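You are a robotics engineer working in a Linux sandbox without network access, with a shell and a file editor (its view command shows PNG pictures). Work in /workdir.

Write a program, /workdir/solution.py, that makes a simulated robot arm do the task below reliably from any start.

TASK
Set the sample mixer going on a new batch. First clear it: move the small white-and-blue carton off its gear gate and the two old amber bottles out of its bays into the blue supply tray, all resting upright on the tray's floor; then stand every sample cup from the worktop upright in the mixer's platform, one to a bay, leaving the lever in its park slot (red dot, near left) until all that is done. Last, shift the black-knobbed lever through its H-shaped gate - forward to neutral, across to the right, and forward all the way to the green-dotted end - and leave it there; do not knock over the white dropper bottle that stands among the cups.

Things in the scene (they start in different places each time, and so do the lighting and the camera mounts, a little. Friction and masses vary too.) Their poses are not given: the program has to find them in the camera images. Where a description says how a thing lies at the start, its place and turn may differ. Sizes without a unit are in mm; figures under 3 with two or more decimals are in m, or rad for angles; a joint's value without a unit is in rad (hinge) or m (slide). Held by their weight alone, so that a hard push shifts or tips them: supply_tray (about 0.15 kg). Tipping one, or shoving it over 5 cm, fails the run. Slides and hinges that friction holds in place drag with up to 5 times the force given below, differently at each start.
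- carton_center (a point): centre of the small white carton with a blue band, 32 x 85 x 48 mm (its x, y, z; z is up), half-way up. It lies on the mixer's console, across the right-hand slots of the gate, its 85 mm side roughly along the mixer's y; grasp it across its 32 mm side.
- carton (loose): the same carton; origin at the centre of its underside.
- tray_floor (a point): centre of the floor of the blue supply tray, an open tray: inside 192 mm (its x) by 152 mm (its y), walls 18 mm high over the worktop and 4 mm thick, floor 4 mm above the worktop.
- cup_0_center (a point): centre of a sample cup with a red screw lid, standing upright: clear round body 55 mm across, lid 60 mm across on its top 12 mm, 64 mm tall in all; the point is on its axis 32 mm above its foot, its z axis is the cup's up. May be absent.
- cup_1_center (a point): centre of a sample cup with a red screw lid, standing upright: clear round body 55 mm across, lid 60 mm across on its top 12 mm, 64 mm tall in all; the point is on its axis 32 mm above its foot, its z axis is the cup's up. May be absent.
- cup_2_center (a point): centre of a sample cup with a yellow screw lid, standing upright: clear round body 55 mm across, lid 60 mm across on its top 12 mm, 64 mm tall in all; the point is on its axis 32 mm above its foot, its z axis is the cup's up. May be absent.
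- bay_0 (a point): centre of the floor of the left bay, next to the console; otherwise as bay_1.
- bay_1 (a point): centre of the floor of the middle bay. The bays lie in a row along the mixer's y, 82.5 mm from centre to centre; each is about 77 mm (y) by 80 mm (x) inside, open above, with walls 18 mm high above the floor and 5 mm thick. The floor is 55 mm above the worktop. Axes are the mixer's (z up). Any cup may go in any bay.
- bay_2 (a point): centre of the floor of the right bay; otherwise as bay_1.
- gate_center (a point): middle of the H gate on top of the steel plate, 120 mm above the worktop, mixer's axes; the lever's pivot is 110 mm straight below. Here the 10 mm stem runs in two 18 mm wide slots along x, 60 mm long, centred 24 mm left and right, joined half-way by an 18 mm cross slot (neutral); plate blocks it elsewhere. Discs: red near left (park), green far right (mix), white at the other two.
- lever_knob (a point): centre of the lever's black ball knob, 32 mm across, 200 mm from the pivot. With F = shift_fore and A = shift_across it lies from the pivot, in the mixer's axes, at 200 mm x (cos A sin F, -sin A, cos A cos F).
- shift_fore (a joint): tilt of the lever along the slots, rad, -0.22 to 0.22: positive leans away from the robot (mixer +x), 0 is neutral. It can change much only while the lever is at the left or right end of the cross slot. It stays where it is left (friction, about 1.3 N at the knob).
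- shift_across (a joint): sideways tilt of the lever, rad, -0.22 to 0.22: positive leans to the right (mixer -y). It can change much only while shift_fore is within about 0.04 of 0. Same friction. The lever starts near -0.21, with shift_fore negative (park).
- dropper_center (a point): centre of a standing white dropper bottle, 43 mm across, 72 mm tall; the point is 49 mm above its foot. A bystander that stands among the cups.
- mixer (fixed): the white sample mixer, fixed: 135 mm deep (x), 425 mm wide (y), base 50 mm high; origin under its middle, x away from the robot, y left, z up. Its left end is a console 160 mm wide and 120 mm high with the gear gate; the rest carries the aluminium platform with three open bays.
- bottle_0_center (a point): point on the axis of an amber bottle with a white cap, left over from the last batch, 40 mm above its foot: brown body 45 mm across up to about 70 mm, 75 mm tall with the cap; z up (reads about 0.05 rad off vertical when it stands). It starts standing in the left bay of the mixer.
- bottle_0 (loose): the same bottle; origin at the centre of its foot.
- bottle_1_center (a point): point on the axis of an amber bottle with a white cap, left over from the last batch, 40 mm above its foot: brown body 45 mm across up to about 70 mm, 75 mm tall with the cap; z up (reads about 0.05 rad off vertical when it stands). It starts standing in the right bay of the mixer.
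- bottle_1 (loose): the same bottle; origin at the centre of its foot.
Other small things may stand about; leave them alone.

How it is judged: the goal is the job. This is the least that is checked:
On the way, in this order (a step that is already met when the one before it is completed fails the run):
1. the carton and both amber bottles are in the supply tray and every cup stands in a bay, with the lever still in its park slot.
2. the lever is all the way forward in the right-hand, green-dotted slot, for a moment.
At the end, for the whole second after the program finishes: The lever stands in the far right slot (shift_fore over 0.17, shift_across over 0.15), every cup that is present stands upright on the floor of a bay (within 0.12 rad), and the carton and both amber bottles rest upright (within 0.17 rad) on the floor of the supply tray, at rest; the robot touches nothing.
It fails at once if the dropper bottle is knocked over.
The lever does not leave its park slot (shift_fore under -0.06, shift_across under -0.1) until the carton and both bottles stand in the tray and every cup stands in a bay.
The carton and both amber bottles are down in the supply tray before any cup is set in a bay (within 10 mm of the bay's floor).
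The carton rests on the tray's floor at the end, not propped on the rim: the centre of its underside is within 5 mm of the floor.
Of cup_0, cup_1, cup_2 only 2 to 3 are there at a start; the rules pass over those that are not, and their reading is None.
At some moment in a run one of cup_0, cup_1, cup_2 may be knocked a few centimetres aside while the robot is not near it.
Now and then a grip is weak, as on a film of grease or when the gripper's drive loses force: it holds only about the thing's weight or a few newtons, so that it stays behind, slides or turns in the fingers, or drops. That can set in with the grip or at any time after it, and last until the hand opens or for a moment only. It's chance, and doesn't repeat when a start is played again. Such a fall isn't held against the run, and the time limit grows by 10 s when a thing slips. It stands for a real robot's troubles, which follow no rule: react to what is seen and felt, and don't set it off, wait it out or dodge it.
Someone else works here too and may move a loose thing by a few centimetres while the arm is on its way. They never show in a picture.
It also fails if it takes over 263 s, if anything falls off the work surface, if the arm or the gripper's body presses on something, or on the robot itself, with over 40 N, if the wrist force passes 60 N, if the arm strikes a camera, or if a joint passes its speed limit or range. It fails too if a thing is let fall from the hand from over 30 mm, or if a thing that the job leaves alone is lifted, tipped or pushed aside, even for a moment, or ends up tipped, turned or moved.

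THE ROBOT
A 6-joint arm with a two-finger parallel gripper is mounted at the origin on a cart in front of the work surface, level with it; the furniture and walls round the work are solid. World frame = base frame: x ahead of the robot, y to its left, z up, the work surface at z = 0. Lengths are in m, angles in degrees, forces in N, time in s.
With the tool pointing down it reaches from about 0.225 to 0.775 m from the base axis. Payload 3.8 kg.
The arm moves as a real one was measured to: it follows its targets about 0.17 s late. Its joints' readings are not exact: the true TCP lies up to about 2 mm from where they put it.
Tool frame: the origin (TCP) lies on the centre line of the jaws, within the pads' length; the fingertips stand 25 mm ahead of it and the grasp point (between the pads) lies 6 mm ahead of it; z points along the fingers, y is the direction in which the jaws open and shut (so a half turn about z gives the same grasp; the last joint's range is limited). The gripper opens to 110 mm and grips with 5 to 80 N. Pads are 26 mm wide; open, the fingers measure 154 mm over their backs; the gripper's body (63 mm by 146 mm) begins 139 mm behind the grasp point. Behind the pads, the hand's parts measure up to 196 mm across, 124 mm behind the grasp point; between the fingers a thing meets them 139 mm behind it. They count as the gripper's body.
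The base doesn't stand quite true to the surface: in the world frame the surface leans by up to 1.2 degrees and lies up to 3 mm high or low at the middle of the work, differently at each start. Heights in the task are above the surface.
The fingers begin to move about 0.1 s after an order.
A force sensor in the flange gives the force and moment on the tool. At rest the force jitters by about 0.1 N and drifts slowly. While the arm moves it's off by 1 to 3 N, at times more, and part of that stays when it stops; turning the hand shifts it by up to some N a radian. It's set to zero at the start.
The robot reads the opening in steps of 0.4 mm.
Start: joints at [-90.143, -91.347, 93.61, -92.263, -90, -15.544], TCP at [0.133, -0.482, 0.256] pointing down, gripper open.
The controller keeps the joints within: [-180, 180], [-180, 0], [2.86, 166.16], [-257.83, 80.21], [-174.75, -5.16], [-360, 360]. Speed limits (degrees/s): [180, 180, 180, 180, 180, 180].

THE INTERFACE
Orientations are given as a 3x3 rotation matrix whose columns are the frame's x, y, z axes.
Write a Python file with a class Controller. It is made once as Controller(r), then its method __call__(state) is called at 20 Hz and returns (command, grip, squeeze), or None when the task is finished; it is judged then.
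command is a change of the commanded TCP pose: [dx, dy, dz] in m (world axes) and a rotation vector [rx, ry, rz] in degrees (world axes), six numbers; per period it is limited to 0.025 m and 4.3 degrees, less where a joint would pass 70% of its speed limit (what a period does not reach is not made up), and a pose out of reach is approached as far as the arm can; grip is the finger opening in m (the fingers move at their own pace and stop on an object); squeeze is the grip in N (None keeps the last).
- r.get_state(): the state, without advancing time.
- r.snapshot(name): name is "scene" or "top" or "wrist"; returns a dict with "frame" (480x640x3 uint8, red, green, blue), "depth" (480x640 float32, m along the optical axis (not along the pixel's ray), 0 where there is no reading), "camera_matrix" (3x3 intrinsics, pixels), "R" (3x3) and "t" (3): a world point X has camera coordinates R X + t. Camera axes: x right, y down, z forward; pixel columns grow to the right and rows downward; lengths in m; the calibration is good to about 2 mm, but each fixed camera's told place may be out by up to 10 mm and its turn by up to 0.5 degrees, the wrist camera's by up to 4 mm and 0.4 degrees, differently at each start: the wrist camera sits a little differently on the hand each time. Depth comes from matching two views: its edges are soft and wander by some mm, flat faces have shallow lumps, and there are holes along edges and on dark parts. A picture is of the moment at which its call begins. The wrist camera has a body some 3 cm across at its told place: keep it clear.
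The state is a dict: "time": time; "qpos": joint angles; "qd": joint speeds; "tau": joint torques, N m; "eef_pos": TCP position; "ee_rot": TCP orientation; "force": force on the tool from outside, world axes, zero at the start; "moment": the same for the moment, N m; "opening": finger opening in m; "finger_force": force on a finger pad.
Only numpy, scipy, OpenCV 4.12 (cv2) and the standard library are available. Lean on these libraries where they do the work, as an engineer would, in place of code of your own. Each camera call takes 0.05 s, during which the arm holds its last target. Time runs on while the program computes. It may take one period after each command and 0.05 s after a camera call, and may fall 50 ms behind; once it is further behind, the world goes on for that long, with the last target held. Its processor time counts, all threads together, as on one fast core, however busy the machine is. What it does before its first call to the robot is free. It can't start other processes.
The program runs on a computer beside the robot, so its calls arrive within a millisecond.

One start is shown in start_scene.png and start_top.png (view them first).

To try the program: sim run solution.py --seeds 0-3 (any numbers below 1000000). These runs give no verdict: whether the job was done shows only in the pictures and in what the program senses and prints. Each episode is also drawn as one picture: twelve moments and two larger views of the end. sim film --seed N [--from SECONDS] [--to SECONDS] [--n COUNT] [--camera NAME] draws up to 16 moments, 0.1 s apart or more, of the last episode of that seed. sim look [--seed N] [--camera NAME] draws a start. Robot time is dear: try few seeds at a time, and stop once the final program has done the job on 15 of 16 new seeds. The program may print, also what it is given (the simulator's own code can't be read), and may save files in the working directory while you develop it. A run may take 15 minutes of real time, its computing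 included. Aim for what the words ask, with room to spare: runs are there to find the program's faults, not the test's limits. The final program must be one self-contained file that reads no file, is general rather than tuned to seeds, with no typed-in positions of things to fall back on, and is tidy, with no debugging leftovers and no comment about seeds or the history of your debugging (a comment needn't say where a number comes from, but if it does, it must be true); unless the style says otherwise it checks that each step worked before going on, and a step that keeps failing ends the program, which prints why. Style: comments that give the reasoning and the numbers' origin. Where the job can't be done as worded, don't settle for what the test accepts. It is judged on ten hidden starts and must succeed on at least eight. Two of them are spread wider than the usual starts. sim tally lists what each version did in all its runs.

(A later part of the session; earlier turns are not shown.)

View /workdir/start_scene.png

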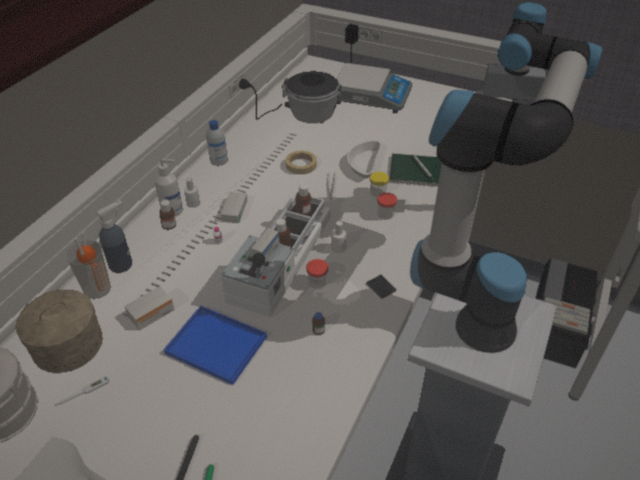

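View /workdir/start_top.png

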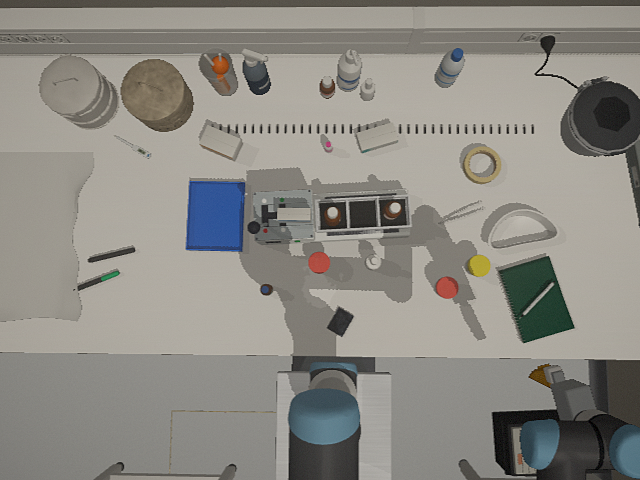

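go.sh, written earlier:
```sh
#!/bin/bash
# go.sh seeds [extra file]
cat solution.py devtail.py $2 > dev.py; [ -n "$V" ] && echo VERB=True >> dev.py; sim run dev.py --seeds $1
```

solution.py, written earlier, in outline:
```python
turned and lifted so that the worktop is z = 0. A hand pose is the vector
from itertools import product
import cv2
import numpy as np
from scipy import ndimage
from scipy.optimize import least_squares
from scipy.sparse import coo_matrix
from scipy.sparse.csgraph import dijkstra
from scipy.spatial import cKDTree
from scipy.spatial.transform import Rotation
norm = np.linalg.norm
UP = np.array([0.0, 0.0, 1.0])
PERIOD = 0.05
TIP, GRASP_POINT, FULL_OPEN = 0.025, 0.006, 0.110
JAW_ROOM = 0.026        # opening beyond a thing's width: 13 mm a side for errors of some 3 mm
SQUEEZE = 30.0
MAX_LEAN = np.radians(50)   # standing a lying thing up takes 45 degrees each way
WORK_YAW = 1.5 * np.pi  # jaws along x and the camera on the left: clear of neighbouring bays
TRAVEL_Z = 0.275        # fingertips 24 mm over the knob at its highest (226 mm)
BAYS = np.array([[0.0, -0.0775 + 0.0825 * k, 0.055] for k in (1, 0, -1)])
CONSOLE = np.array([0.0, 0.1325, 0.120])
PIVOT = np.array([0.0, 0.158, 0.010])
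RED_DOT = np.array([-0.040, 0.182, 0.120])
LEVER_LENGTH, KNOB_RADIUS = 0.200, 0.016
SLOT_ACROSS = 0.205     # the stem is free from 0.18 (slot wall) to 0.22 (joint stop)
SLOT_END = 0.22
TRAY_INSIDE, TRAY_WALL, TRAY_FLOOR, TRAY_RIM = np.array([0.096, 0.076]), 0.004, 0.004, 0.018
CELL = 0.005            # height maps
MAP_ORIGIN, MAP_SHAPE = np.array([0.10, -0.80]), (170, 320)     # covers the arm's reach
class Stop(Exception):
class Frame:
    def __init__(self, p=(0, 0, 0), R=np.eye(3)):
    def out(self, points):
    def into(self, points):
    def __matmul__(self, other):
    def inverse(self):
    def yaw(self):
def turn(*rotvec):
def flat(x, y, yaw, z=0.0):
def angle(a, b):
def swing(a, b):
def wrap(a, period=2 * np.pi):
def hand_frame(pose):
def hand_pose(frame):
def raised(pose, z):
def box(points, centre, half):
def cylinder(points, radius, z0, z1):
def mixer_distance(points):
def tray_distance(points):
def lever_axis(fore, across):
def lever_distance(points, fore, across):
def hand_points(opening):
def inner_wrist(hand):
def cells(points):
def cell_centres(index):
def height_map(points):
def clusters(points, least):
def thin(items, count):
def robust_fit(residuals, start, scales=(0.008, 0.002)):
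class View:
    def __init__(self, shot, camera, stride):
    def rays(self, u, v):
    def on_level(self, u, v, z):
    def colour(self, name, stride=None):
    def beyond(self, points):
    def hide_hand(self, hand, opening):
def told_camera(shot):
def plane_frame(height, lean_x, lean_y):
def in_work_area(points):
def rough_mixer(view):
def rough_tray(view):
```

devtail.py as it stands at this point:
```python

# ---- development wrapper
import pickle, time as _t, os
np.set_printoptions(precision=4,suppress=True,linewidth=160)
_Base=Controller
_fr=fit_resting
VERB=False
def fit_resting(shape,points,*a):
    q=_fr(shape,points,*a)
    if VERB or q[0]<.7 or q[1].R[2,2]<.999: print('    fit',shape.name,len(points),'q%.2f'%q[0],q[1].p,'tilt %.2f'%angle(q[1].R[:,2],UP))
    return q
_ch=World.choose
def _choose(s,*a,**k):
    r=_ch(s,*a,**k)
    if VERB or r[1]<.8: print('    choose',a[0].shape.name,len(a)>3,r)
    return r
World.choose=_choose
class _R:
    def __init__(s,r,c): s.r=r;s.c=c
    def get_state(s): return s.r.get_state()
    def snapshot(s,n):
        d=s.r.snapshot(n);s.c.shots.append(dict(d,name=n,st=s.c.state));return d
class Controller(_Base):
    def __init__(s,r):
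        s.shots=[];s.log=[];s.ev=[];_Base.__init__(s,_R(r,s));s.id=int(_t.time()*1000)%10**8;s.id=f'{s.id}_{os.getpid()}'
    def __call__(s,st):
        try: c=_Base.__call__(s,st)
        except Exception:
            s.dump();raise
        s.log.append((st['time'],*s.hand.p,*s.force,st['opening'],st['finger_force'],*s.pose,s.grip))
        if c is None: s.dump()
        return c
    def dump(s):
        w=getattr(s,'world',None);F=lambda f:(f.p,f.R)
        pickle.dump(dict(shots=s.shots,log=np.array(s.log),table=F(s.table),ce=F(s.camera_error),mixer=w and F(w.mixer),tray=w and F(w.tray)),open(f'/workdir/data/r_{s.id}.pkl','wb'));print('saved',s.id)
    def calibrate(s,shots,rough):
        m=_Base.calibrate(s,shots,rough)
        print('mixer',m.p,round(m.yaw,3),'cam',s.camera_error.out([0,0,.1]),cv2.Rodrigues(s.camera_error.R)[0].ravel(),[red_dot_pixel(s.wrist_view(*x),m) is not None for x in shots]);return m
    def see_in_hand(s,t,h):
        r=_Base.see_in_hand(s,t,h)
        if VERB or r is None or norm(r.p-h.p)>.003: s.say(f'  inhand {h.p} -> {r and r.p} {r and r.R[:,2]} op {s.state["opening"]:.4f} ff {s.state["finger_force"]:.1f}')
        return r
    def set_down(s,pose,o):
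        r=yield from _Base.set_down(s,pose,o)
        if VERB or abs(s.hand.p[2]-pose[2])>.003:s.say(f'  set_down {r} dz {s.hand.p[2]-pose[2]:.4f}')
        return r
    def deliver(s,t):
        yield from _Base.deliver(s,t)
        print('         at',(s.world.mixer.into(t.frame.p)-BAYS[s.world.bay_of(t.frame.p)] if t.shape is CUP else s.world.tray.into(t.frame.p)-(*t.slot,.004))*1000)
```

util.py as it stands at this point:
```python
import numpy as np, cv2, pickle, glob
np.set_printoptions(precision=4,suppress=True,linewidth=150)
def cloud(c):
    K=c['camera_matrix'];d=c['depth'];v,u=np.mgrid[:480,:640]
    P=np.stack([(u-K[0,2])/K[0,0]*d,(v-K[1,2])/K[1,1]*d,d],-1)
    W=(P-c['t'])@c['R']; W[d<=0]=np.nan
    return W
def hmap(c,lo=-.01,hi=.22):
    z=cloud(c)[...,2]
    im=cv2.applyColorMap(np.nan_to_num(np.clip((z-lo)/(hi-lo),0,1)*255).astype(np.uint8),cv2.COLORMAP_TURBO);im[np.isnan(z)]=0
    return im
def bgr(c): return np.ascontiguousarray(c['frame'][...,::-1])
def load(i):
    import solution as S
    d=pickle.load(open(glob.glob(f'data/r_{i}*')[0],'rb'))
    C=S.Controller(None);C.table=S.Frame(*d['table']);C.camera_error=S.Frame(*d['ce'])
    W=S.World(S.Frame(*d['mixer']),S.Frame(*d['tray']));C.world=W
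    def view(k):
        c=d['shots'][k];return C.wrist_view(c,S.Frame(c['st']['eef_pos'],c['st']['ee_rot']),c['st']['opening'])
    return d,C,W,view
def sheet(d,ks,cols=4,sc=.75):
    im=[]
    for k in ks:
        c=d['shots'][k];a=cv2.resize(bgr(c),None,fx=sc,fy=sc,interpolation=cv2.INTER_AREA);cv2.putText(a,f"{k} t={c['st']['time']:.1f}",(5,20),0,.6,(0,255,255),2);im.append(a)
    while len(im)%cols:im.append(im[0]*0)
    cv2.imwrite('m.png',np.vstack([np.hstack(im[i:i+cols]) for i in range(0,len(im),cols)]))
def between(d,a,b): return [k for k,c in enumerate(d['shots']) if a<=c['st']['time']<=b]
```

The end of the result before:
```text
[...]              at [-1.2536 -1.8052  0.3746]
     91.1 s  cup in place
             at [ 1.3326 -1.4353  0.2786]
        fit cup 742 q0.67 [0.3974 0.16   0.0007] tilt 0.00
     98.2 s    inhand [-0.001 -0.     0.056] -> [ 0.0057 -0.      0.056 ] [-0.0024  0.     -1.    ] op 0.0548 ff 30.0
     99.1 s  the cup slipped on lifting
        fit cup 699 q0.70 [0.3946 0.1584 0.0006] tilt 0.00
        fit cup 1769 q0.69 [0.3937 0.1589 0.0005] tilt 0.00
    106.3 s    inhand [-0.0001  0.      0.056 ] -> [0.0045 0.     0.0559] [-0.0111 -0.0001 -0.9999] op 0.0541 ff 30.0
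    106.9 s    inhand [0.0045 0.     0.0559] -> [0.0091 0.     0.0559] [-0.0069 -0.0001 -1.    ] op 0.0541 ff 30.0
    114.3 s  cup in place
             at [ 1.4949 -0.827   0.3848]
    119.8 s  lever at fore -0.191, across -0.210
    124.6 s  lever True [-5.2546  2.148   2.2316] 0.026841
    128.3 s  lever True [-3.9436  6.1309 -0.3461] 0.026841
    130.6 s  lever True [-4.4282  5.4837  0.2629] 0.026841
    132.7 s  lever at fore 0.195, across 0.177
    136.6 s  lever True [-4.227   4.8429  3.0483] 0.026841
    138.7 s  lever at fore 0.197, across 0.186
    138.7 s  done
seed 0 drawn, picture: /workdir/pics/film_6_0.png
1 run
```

```bash
cd /workdir; python3 - <<'E'
s=open('devtail.py').read()
s=s.replace("pickle.dump(dict(shots=s.shots,","pickle.dump(dict(shots=[dict(c,frame=cv2.imencode('.jpg',c['frame'],[1,93])[1],depth=cv2.imencode('.png',(np.minimum(c['depth'],3)*5000).astype(np.uint16))[1]) for c in s.shots],")
open('devtail.py','w').write(s)
s=open('util.py').read()
s=s.replace("    C=S.Controller(None);C.table","    for c in d['shots']:c['frame']=cv2.imdecode(c['frame'],-1);c['depth']=cv2.imdecode(c['depth'],-1).astype(np.float32)/5000\n    C=S.Controller(None);C.table")
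open('util.py','w').write(s)
E
rm data/r_*; time ./go.sh 0-2; ls -la data
```

View /workdir/pics/film_6_0.png

```text
seed 0: ran (117.19 s, 4.04 s of it while the program computed)
  peaks (forces smoothed over 0.04 s; joint_speed as a share of its limit): {'wrist_N': 13.38, 'joint_speed': 0.37}; upsets: ['cup_0 knocked at 46.3 s']
  printed:
    mixer [ 0.5643 -0.0082  0.    ] -0.077 cam [-0.0022  0.0004  0.1001] [ 0.0055 -0.0023  0.0166] [True, True, True]
     21.4 s  carton in place
             at [ 0.7198 -0.9454  0.3682]
     37.3 s  bottle in place
             at [ 2.5371 -1.8603  2.3138]
     54.7 s  bottle in place
             at [ 1.6863 -0.3312  2.0052]
     70.1 s  cup in place
             at [ 0.5649 -0.735   0.365 ]
     82.7 s  cup in place
             at [ 0.9132 -1.2915  0.4444]
        fit cup 743 q0.66 [0.3977 0.1586 0.0007] tilt 0.00
     89.0 s    inhand [-0.    -0.     0.056] -> [ 0.0061 -0.      0.0559] [-0.0028  0.     -1.    ] op 0.0568 ff 30.0
     97.2 s  cup in place
             at [ 2.4635 -0.9461  0.5083]
    102.7 s  lever at fore -0.191, across -0.210
    107.4 s  lever True [-4.8623  1.5713  1.1202] 0.028397000000000002
    111.1 s  lever True [-4.1427  5.7105 -1.9803] 0.028397000000000002
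    113.4 s  lever True [-4.7036  6.1564 -0.8518] 0.028397000000000002
    115.5 s  lever at fore 0.196, across 0.176
    115.5 s  done
    saved 22462789_1467
seed 1: ran (127.29 s, 4.59 s of it while the program computed)
  peaks (forces smoothed over 0.04 s; joint_speed as a share of its limit): {'wrist_N': 10.23, 'joint_speed': 0.37}; upsets: ['cup_1 knocked at 38.7 s']
  printed:
    mixer [0.6701 0.0646 0.    ] 0.071 cam [-0.0013 -0.0027  0.1002] [ 0.0012 -0.0031  0.0173] [True, True, True]
     22.5 s  carton in place
             at [ 2.16   -1.6706  0.294 ]
        fit bottle 246 q0.77 [0.4268 0.5001 0.0061] tilt 0.05
     39.3 s  bottle in place
             at [-1.2281 -1.0918  2.0678]
        fit bottle 248 q0.80 [0.4212 0.4275 0.006 ] tilt 0.05
     57.0 s  bottle in place
             at [-0.1364  3.9455  2.028 ]
     59.1 s  bottle in place
             at [ 1.1    -1.2959  2.1029]
     61.0 s  bottle in place
             at [ 0.348  -2.5931  2.1176]
     63.1 s  bottle in place
             at [-1.0823 -0.4056  2.0484]
     72.0 s    inhand [0.0003 0.     0.0563] -> None None op 0.0587 ff 3.4
     72.9 s  the cup slipped on lifting
     88.0 s  cup in place
             at [-0.2479 -1.9797 -0.3128]
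    101.5 s  cup in place
             at [ 2.0403  1.2149 -0.1972]
    106.0 s  bottle in place
             at [ 0.0856 -1.5739  2.0829]
        fit bottle 265 q0.90 [0.4202 0.4284 0.0061] tilt 0.06
    108.3 s  bottle in place
             at [-0.2     0.1974  2.3849]
        fit bottle 260 q0.89 [0.4199 0.4278 0.006 ] tilt 0.06
    110.6 s  bottle in place
             at [ 0.7811 -2.0882  2.1393]
    112.6 s  lever at fore -0.217, across -0.212
    117.5 s  lever True [-3.3802  1.5954  0.773 ] 0.026841
    121.1 s  lever True [-3.3158  3.7145  0.2826] 0.026841
    123.5 s  lever True [-2.4997  3.8673  2.0474] 0.026841
    125.6 s  lever at fore 0.201, across 0.177
    125.6 s  done
    saved 22462778_1469
seed 2: ran (125.68 s, 4.13 s of it while the program computed)
  peaks (forces smoothed over 0.04 s; joint_speed as a share of its limit): {'wrist_N': 12.64, 'joint_speed': 0.37}; upsets: ['supply_tray was moved 19 mm at 23.3 s', 'cup_2 knocked at 51.5 s']
  printed:
    mixer [0.5629 0.0193 0.    ] -0.063 cam [-0.0026  0.0012  0.1001] [-0.0031 -0.001   0.011 ] [True, True, True]
     13.8 s    inhand [-0.0005  0.      0.0394] -> [-0.0002  0.      0.0539] [ 0.0017 -0.     -1.    ] op 0.0319 ff 2.5
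     14.7 s  the carton slipped on lifting
     29.9 s  carton in place
             at [ 3.0605 -2.3174  0.3231]
     45.3 s  bottle in place
             at [ 0.8508 -0.0059  1.9593]
     52.9 s    inhand [0.0019 0.0002 0.051 ] -> [-0.0016  0.0002  0.0518] [ 0.0135 -0.0035 -0.9999] op 0.0408 ff 30.0
     57.9 s    inhand [-0.0017  0.0002  0.0518] -> [-0.0018  0.0002  0.0675] [ 0.0361 -0.0035 -0.9993] op 0.0389 ff 30.0
     62.3 s  bottle in place
             at [ 1.403  -4.6154  2.1478]
        fit bottle 200 q0.70 [0.4443 0.4013 0.0062] tilt 0.00
     78.5 s  cup in place
             at [-5.0545  2.6925 -0.2363]
     91.8 s  cup in place
             at [-1.2742 -2.01   -0.0833]
    106.6 s  cup in place
             at [-0.4385  3.1522 -0.2695]
    111.3 s  lever at fore -0.185, across -0.205
    115.9 s  lever True [-2.2487 -0.1867  0.8022] 0.026841
    119.5 s  lever True [-1.1853  3.6522 -1.4991] 0.026841
    121.9 s  lever True [-1.4367  2.9801 -0.8735] 0.026841
    124.0 s  lever at fore 0.211, across 0.188
    124.0 s  done
    saved 22462777_1472
seed 0 drawn, picture: /workdir/pics/film_9_0.png
seed 1 drawn, picture: /workdir/pics/film_9_1.png
seed 2 drawn, picture: /workdir/pics/film_9_2.png
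3 run
total 95424
drwxr-xr-x 2 agent agent     4096 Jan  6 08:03 .
drwxr-xr-x 4 agent agent     4096 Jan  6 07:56 ..
-rw-r--r-- 1 agent agent  6453176 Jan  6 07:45 p0_1799221531.961.pkl
-rw-r--r-- 1 agent agent 19492309 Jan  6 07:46 p1_1799221612.306.pkl
-rw-r--r-- 1 agent agent 19497819 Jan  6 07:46 p1_1799221613.468.pkl
-rw-r--r-- 1 agent agent 17792470 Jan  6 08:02 r_22462777_1472.pkl
-rw-r--r-- 1 agent agent 18505631 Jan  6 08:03 r_22462778_1469.pkl
-rw-r--r-- 1 agent agent 15955999 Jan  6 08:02 r_22462789_1467.pkl

real	2m4.042s
user	0m0.033s
sys	0m0.005s
```

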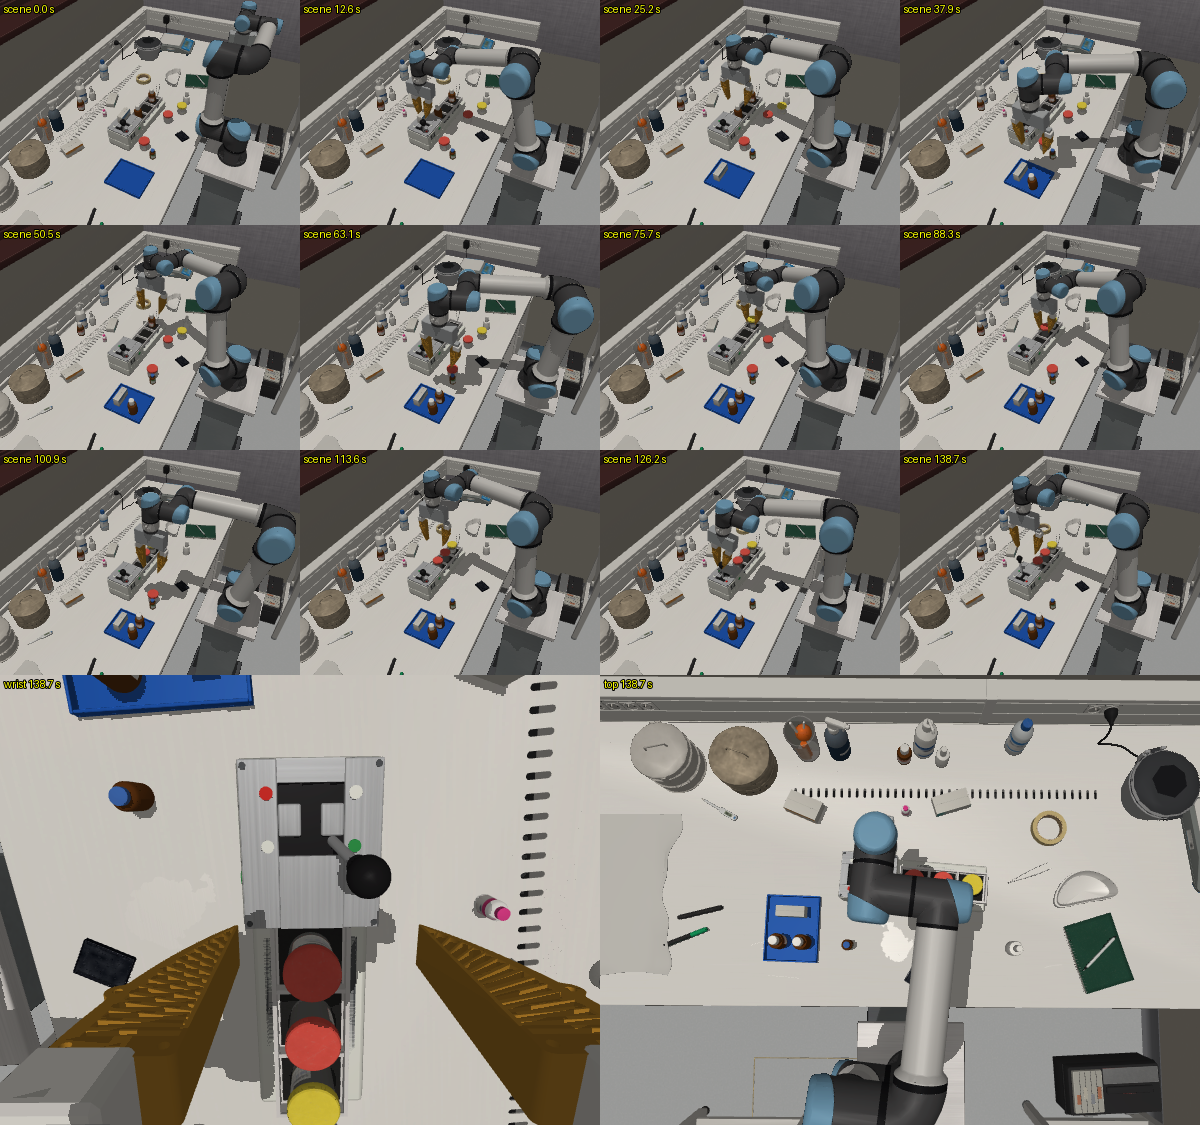

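```bash
cd /workdir; python3 -c "
from util import *
d,C,W,view=load(22462789)
L=d['log'];print(L[(L[:,0]>86.8)&(L[:,0]<91)][::3,[0,1,2,3,4,5,6,7,8]]);print(L[(L[:,0]>104.5)&(L[:,0]<114)][::4,[0,1,2,3,4,5,6,7,8]])
ks=between(d,76,91)[:9];sheet(d,ks,3,1)
d,C,W,view=load(22462777)
L=d['log'];print(L[(L[:,0]>12.2)&(L[:,0]<14.5)][::2,[0,3,6,7,8]]);print(L[(L[:,0]>51.5)&(L[:,0]<58)][::2,[0,3,6,7,8]])
"
```

View /workdir/m.png

```text
[[ 86.975    0.3977   0.1586   0.1147  -4.5388 -11.8045   0.0554   0.1101   0.    ]
 [ 87.125    0.3977   0.1579   0.1147  -4.5897 -11.7459   0.3553   0.091    0.    ]
 [ 87.275    0.3976   0.1571   0.1147  -4.6767 -11.45     0.0082   0.0864   0.    ]
 [ 87.425    0.3976   0.1569   0.1147  -4.8466 -11.7326  -0.1683   0.086    0.    ]
 [ 87.575    0.3977   0.1569   0.1134  -4.6408 -12.2868   0.7083   0.086    0.    ]
 [ 87.725    0.3977   0.1569   0.1061  -4.4776 -11.6428  -0.0148   0.086    0.    ]
 [ 87.875    0.3977   0.1569   0.0964  -4.6052 -12.1952  -0.1364   0.086    0.    ]
 [ 88.025    0.3976   0.1569   0.0862  -4.9292 -11.8743   0.0202   0.086    0.    ]
 [ 88.175    0.3977   0.1569   0.076   -4.1327 -11.6808  -0.2662   0.086    0.    ]
 [ 88.325    0.3976   0.1569   0.0657  -4.7738 -11.9171   0.1261   0.086    0.    ]
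 [ 88.475    0.3975   0.1568   0.0587  -4.5758 -11.437   -0.323    0.086    0.    ]
 [ 88.625    0.3975   0.1569   0.0569  -4.8531 -11.9454   0.1477   0.086    0.    ]
 [ 88.775    0.3976   0.1569   0.0567  -4.8167 -11.776   -0.2279   0.077    0.    ]
 [ 88.925    0.3976   0.1568   0.0566  -5.0687 -11.7681   0.4169   0.0568  30.0063]
 [ 89.125    0.3976   0.1569   0.0566  -4.9482 -11.7786  -0.26     0.0568  30.0066]
 [ 89.275    0.3974   0.1568   0.06    -4.3842 -12.1416  -0.737    0.0568  30.0103]
 [ 89.425    0.3977   0.1569   0.068   -4.646  -11.6225  -0.1961   0.0568  30.0101]
 [ 89.575    0.3976   0.1569   0.0709  -4.6674 -11.7372  -0.2852   0.0568  30.0102]
 [ 89.8917   0.3975   0.1568   0.0716  -4.4625 -11.7286  -1.1301   0.0568  30.0103]
 [ 90.0417   0.3974   0.1569   0.0767  -5.0319 -11.042   -2.0249   0.0568  30.0103]
 [ 90.1917   0.3976   0.1569   0.0928  -4.5953 -11.9363  -1.4933   0.0568  30.0102]
 [ 90.3417   0.3978   0.1569   0.1133  -5.1749 -11.9563  -1.4511   0.0568  30.0102]
 [ 90.4917   0.398    0.1569   0.1325  -5.5898 -12.0748  -0.5279   0.0568  30.0101]
 [ 90.6417   0.3978   0.1563   0.141   -5.1657 -11.3634  -0.6012   0.0568  30.0103]
 [ 90.7917   0.3976   0.1474   0.1427  -4.6876 -10.8033  -0.3127   0.0568  30.0104]
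 [ 90.9417   0.3977   0.126    0.143   -4.9767 -11.4466  -0.7721   0.0568  30.0103]]
[[104.5333   0.5416   0.1946   0.2462  -4.0551 -12.0802   0.9284   0.058    0.    ]
 [104.7333   0.5416   0.1946   0.2324  -4.4684 -12.0369   0.5707   0.058    0.    ]
 [104.9333   0.5416   0.1946   0.2186  -4.4845 -12.5744   0.638    0.058    0.    ]
 [105.1333   0.5415   0.1946   0.2079  -4.3138 -11.7065   0.5151   0.058    0.    ]
 [105.3333   0.5416   0.1946   0.206   -4.1412 -12.2825   0.8259   0.058    0.    ]
 [105.5333   0.5415   0.1946   0.2058  -4.6395 -12.0801   0.8863   0.0284  20.0059]
 [105.7333   0.5415   0.1946   0.2058  -4.7406 -12.0682   1.1321   0.0284  20.0059]
 [105.9333   0.5438   0.1944   0.2062  -6.9586 -11.5731   1.2481   0.0284  20.0014]
 [106.1333   0.5489   0.194    0.207  -10.4121 -11.3262   0.9032   0.0284  19.9979]
 [106.3333   0.5546   0.1934   0.2079  -9.5705 -11.3663   1.5839   0.0284  19.9983]
 [106.5333   0.5604   0.1928   0.2085  -9.8686 -10.5498   1.091    0.0284  19.9988]
 [106.7333   0.5662   0.1922   0.2091  -9.4277 -10.691    1.4939   0.0284  19.9991]
 [106.9333   0.572    0.1917   0.2094  -9.64   -10.8298   1.816    0.0284  19.9996]
 [107.1333   0.5773   0.1911   0.2097  -8.3154 -10.1702   2.0441   0.0284  19.9974]
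 [107.3333   0.5787   0.191    0.2097  -8.8045 -10.5918   2.2056   0.0284  19.9969]
 [107.5333   0.5788   0.1909   0.2097  -9.1832 -10.1916   2.4163   0.0284  19.9968]
 [107.7333   0.5785   0.1877   0.2103  -8.884   -6.3856   1.6615   0.0284  19.9972]
 [107.9333   0.578    0.1823   0.2112  -8.3904  -6.5242   0.6636   0.0284  20.    ]
 [108.1333   0.5775   0.1764   0.2121  -8.7989  -6.6728   1.2119   0.0284  20.0006]
 [108.3333   0.5771   0.1704   0.2127  -8.9768  -6.0306   0.7162   0.0284  20.0014]
 [108.5333   0.5766   0.1645   0.2133  -8.5202  -6.2032   0.5591   0.0284  20.0021]
 [108.7333   0.5761   0.1586   0.2136  -8.6898  -6.3166   0.1739   0.0284  20.0024]
 [108.9333   0.5757   0.1526   0.2138  -8.9899  -6.5253   0.4148   0.0284  20.003 ]
 [109.1333   0.5752   0.1466   0.2138  -8.6816  -6.0365   0.1632   0.0284  20.0031]
 [109.3333   0.5748   0.1407   0.2136  -8.6136  -6.3095   0.2106   0.0284  20.0024]
 [109.5333   0.5743   0.1347   0.2133  -8.6906  -6.6034   0.3484   0.0284  20.0029]
 [109.7333   0.5739   0.1288   0.2127  -8.7051  -6.9217  -0.0845   0.0284  20.0032]
 [109.9333   0.5734   0.1229   0.2121  -8.8758  -6.4829  -0.0544   0.0284  20.0038]
 [110.1333   0.573    0.117    0.2111  -8.2883  -5.9368  -0.5894   0.0284  20.0046]
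 [110.3333   0.5725   0.1112   0.2101  -8.2536  -6.3703  -0.1139   0.0284  20.0052]
 [110.5333   0.5724   0.1089   0.2097  -8.3986  -6.3468  -1.0587   0.0284  20.0076]
 [110.7333   0.5723   0.1087   0.2097  -8.4956  -6.6993  -1.0066   0.0284  20.0078]
 [110.9333   0.5723   0.1087   0.2096  -8.4549  -6.5312  -1.0892   0.0284  20.0078]
 [111.1333   0.5723   0.1087   0.2097  -8.4239  -6.2918  -0.7716   0.0284  20.0078]
 [111.3333   0.5747   0.1085   0.2096  -8.9245  -5.9832  -2.0157   0.0284  20.0119]
 [111.5333   0.5801   0.1081   0.2095  -9.5686  -6.3257  -1.4671   0.0284  20.0108]
 [111.7333   0.5859   0.1077   0.2092  -9.5968  -6.6925  -2.0082   0.0284  20.0109]
 [111.9333   0.5917   0.1072   0.2087  -9.6331  -6.3965  -0.9793   0.0284  20.0113]
 [112.1333   0.5975   0.1068   0.2081  -8.7772  -6.6332  -0.6809   0.0284  20.0115]
 [112.3333   0.6033   0.1063   0.2073  -9.5754  -5.541   -0.8251   0.0284  20.0117]
 [112.5333   0.6091   0.1058   0.2064  -8.5164  -6.395   -1.0407   0.0284  20.0118]
 [112.7333   0.6143   0.1054   0.2054  -9.2045  -6.6351  -0.3338   0.0284  20.0094]
 [112.9333   0.6157   0.1054   0.2051  -8.976   -6.2059   0.2189   0.0284  20.0083]
 [113.1333   0.6158   0.1053   0.2051  -8.9702  -6.2663   0.0966   0.0284  20.0091]
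 [113.3333   0.6158   0.1053   0.2051  -9.1338  -6.0683   0.2426   0.0284  20.0091]
 [113.5333   0.6158   0.1053   0.2051  -9.0204  -6.3234   0.3576   0.028   30.0203]
 [113.7333   0.6162   0.1046   0.2051  -4.9498 -11.2015  -0.9988   0.0572   0.    ]
 [113.9333   0.6162   0.1046   0.2051  -5.2043 -11.252   -1.0341   0.058    0.    ]]
[[12.2083  0.171  -0.0948  0.058   0.    ]
 [12.3083  0.1643 -0.4383  0.058   0.    ]
 [12.4083  0.1602 -0.2038  0.058   0.    ]
 [12.5083  0.1588  0.0055  0.058   0.    ]
 [12.6083  0.1584 -0.2328  0.058   0.    ]
 [12.7083  0.1582  0.2632  0.049   0.    ]
 [12.8083  0.1582  0.2998  0.0311 28.8378]
 [12.9083  0.1582  0.3092  0.0311 28.8377]
 [13.0083  0.1582  0.09    0.0319  4.8626]
 [13.1083  0.1582  0.3075  0.0319  2.5102]
 [13.2583  0.1582  0.0795  0.0319  2.4657]
 [13.3583  0.1595 -0.9201  0.0319  2.4656]
 [13.4583  0.1643 -0.2986  0.0319  2.4656]
 [13.5583  0.1696  0.0808  0.0319  2.4657]
 [13.6583  0.172  -0.3618  0.0319  2.4656]
 [13.7583  0.1728 -0.8192  0.0319  2.4656]
 [13.9083  0.173  -0.4276  0.0319  2.4657]
 [14.0083  0.1723 -0.424   0.0319  2.4656]
 [14.1083  0.1709  0.0414  0.0319  2.4656]
 [14.2083  0.1691  0.1134  0.0319  2.4656]
 [14.3083  0.1673  0.0257  0.0319  2.4656]
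 [14.4083  0.1654  0.6127  0.0319  2.4656]]
[[51.525   0.161  -0.0019  0.0712  0.    ]
 [51.625   0.154   0.2998  0.0712  0.    ]
 [51.725   0.1472  0.481   0.0712  0.    ]
 [51.825   0.1403 -0.4342  0.0712  0.    ]
 [51.925   0.1334  0.632   0.0712  0.    ]
 [52.025   0.1265  0.1802  0.0712  0.    ]
 [52.125   0.1196  0.3693  0.0712  0.    ]
 [52.225   0.1129 -0.5198  0.0712  0.    ]
 [52.325   0.1089 -0.5227  0.0712  0.    ]
 [52.425   0.1075 -0.4751  0.0712  0.    ]
 [52.525   0.1071  0.0671  0.0712  0.    ]
 [52.625   0.1069 -0.212   0.0619  0.    ]
 [52.725   0.1069  0.1091  0.0408 29.9982]
 [52.825   0.1069  0.3666  0.0408 29.9973]
 [52.975   0.1069  0.1762  0.0408 29.997 ]
 [53.075   0.1082 -2.0926  0.0408 29.9956]
 [53.175   0.1129 -1.4477  0.0408 29.9956]
 [53.275   0.1182 -1.2542  0.0408 29.9957]
 [53.375   0.1207 -1.2058  0.0408 29.9957]
 [53.475   0.1215 -2.077   0.0408 29.9956]
 [53.7667  0.1219 -2.1094  0.0405 15.2126]
 [53.8667  0.1239 -2.4303  0.0405 15.2122]
 [53.9667  0.1312 -1.7223  0.0405 15.2123]
 [54.0667  0.1411 -1.0718  0.0405 15.2125]
 [54.1667  0.1474 -0.8078  0.0405 15.2124]
 [54.2667  0.1496 -1.2819  0.0405 15.2124]
 [54.3667  0.1504 -1.5527  0.0405 15.2122]
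 [54.4667  0.1505 -1.2638  0.0405 15.2123]
 [54.5667  0.1505 -1.1096  0.0405 15.2123]
 [54.6667  0.1505 -0.9717  0.0405 15.2122]
 [54.7667  0.1506 -1.7562  0.0405 15.2123]
 [54.8667  0.1506 -1.2842  0.0405 15.2122]
 [54.9667  0.1506 -1.0971  0.0405 15.2122]
 [55.0667  0.1512 -2.1639  0.0405 15.2122]
 [55.1667  0.1567 -2.0205  0.0405 15.2122]
 [55.2667  0.1668 -1.8038  0.0405 15.2123]
 [55.3667  0.1787 -1.7233  0.0405 15.2123]
 [55.4667  0.1894  0.0547  0.0405 15.2125]
 [55.5667  0.1946 -1.3063  0.0405 15.2124]
 [55.6667  0.1966 -1.951   0.0405 15.2124]
 [55.7667  0.1972 -0.5453  0.0405 15.2123]
 [55.8667  0.1975 -0.7455  0.0405 15.2124]
 [55.9667  0.1976 -1.1691  0.0405 15.2123]
 [56.0667  0.1977 -1.3262  0.0405 15.2124]
 [56.1667  0.1977 -0.579   0.0405 15.2124]
 [56.2667  0.1976 -1.9631  0.0405 15.2123]
 [56.3667  0.1971 -0.3355  0.0405 15.2124]
 [56.4667  0.1933 -2.172   0.0405 15.2123]
 [56.5667  0.1894 -1.0791  0.0405 15.2123]
 [56.6667  0.1871 -1.2987  0.0405 15.2124]
 [56.7667  0.1798 -0.7233  0.0405 15.2124]
 [56.8667  0.169  -1.7489  0.0405 15.2124]
 [56.9667  0.1569 -0.8613  0.0405 15.2123]
 [57.0667  0.1445 -0.7131  0.0405 15.2123]
 [57.1667  0.1333 -2.4597  0.0405 15.2122]
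 [57.2667  0.1277 -1.4011  0.0405 15.2123]
 [57.3667  0.1225  0.1146  0.0405 15.2124]
 [57.4667  0.1129 -0.6136  0.0405 15.2123]
 [57.5667  0.103  -1.6566  0.0405 15.2122]
 [57.6667  0.098  -1.6196  0.0405 15.212 ]
 [57.7667  0.0963 -0.8097  0.0389 29.9981]
 [57.8667  0.0958 -0.65    0.0389 29.998 ]]
```

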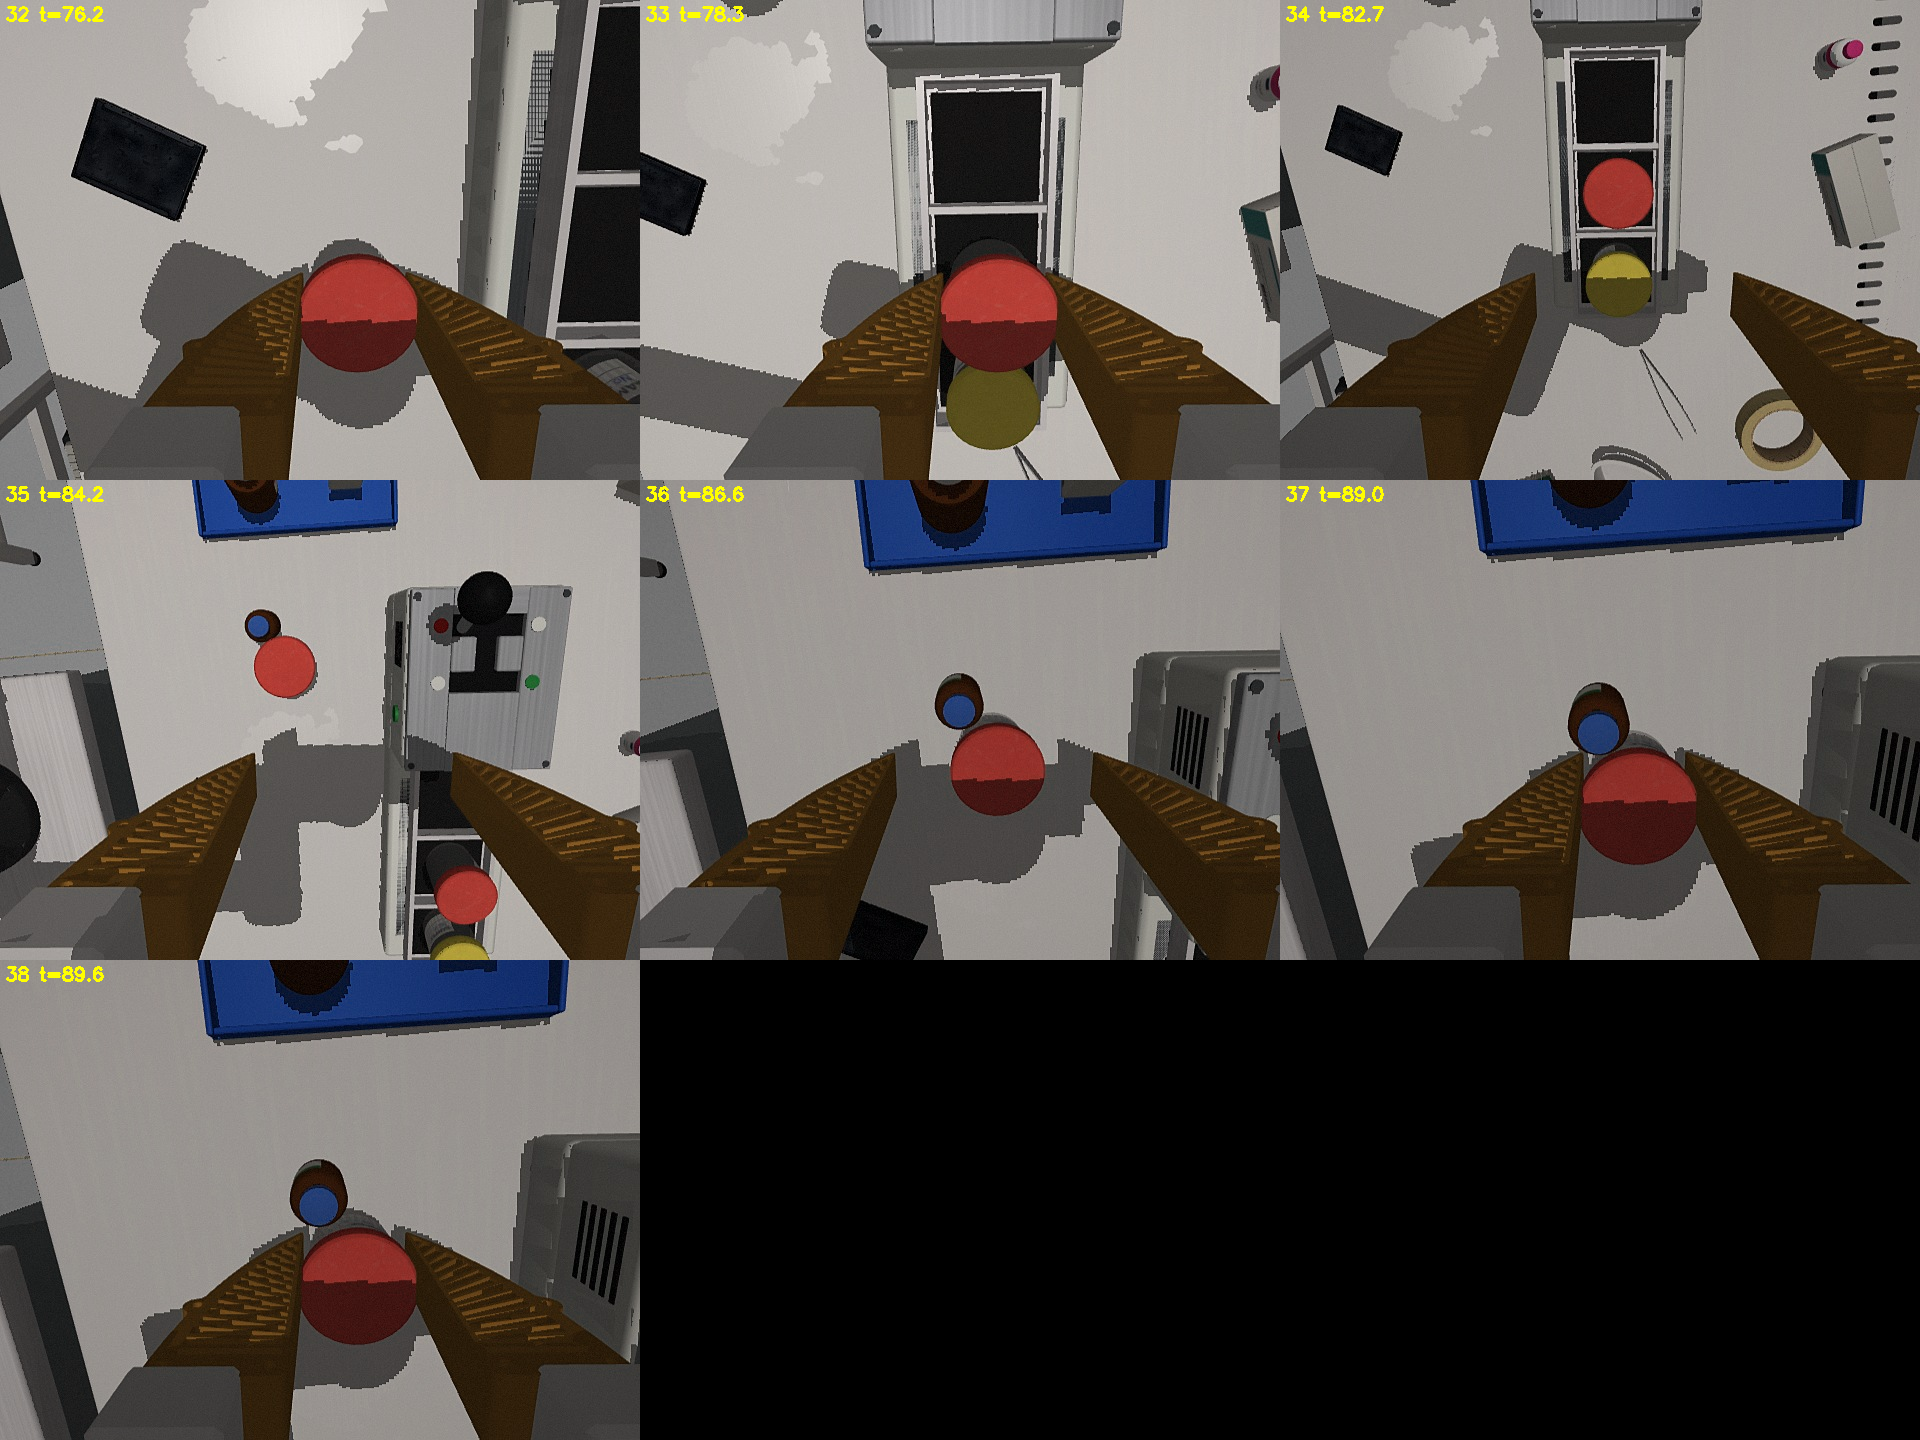

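```bash
cd /workdir; cat > t3.py <<'E'
from util import *
import solution as S
d,C,W,view=load(22462778)
fr=S.fit_resting
def fr2(*a):
    q=fr(*a);print('  q %.2f'%q[0],len(a[1]),a[2].mean(),q[1].p,q[1].R[:,2]);return q
S.fit_resting=fr2
W.things=[S.Thing(S.CARTON,W.tray@S.Frame((.05,0,.004))),S.Thing(S.BOTTLE,W.tray@S.Frame((-.04,.036,.004))),S.Thing(S.BOTTLE,W.tray@S.Frame((-.04,-.036,.004)))]
for t in W.things:t.seen=True
ks=between(d,57.1,64)
for k in ks:
    print(k,[(W.find(t,view(k),.05),W.at_goal(t)) for t in W.things])
im=[bgr(d['shots'][k]) for k in ks[:3]]
for i,t in((22462778,(50,54)),(22462789,(31,35)),(22462777,(39,43))):
    d=load(i)[0];c=d['shots'][between(d,*t)[0]];im.append(cv2.resize(bgr(c)[120:360,320:640],None,fx=2,fy=2))
cv2.imwrite('m.png',np.vstack([np.hstack(im[:3]),np.hstack(im[3:])]))
E
python3 t3.py
```

View /workdir/m.png

```text
  q 0.96 573 0.0 [0.5151 0.4545 0.0043] [0. 0. 1.]
  q 0.90 266 0.23684210526315788 [0.4206 0.4292 0.006 ] [ 0.0267 -0.0702  0.9972]
22 [(True, np.True_), (False, np.True_), (True, np.True_)]
  q 0.98 626 0.0 [0.5143 0.4548 0.0044] [0. 0. 1.]
  q 0.82 228 0.06578947368421052 [0.429  0.4997 0.0062] [0. 0. 1.]
  q 0.85 327 0.22629969418960244 [0.4212 0.4268 0.0061] [0. 0. 1.]
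23 [(True, np.True_), (True, np.True_), (True, np.True_)]
  q 0.96 577 0.0 [0.5153 0.4546 0.0043] [0. 0. 1.]
  q 0.85 262 0.2366412213740458 [0.4215 0.425  0.0063] [0. 0. 1.]
24 [(True, np.True_), (False, np.True_), (True, np.True_)]
  q 0.95 622 0.0 [0.5147 0.4544 0.0043] [0. 0. 1.]
  q 0.00 228 0.05701754385964912 [0.4268 0.4978 0.0062] [0. 0. 1.]
  q 0.83 297 0.2255892255892256 [0.4196 0.4263 0.006 ] [0. 0. 1.]
25 [(True, np.True_), (False, np.True_), (True, np.True_)]
  q 0.96 572 0.0 [0.515  0.4541 0.0043] [0. 0. 1.]
  q 0.82 268 0.2462686567164179 [0.4224 0.4251 0.0061] [0. 0. 1.]
26 [(True, np.True_), (False, np.True_), (True, np.True_)]
  q 0.96 632 0.0 [0.5148 0.4546 0.0043] [0. 0. 1.]
  q 0.00 243 0.04526748971193416 [0.4288 0.4995 0.0062] [0. 0. 1.]
  q 0.88 318 0.19811320754716982 [0.4214 0.4262 0.0061] [0. 0. 1.]
27 [(True, np.True_), (False, np.True_), (True, np.True_)]
```

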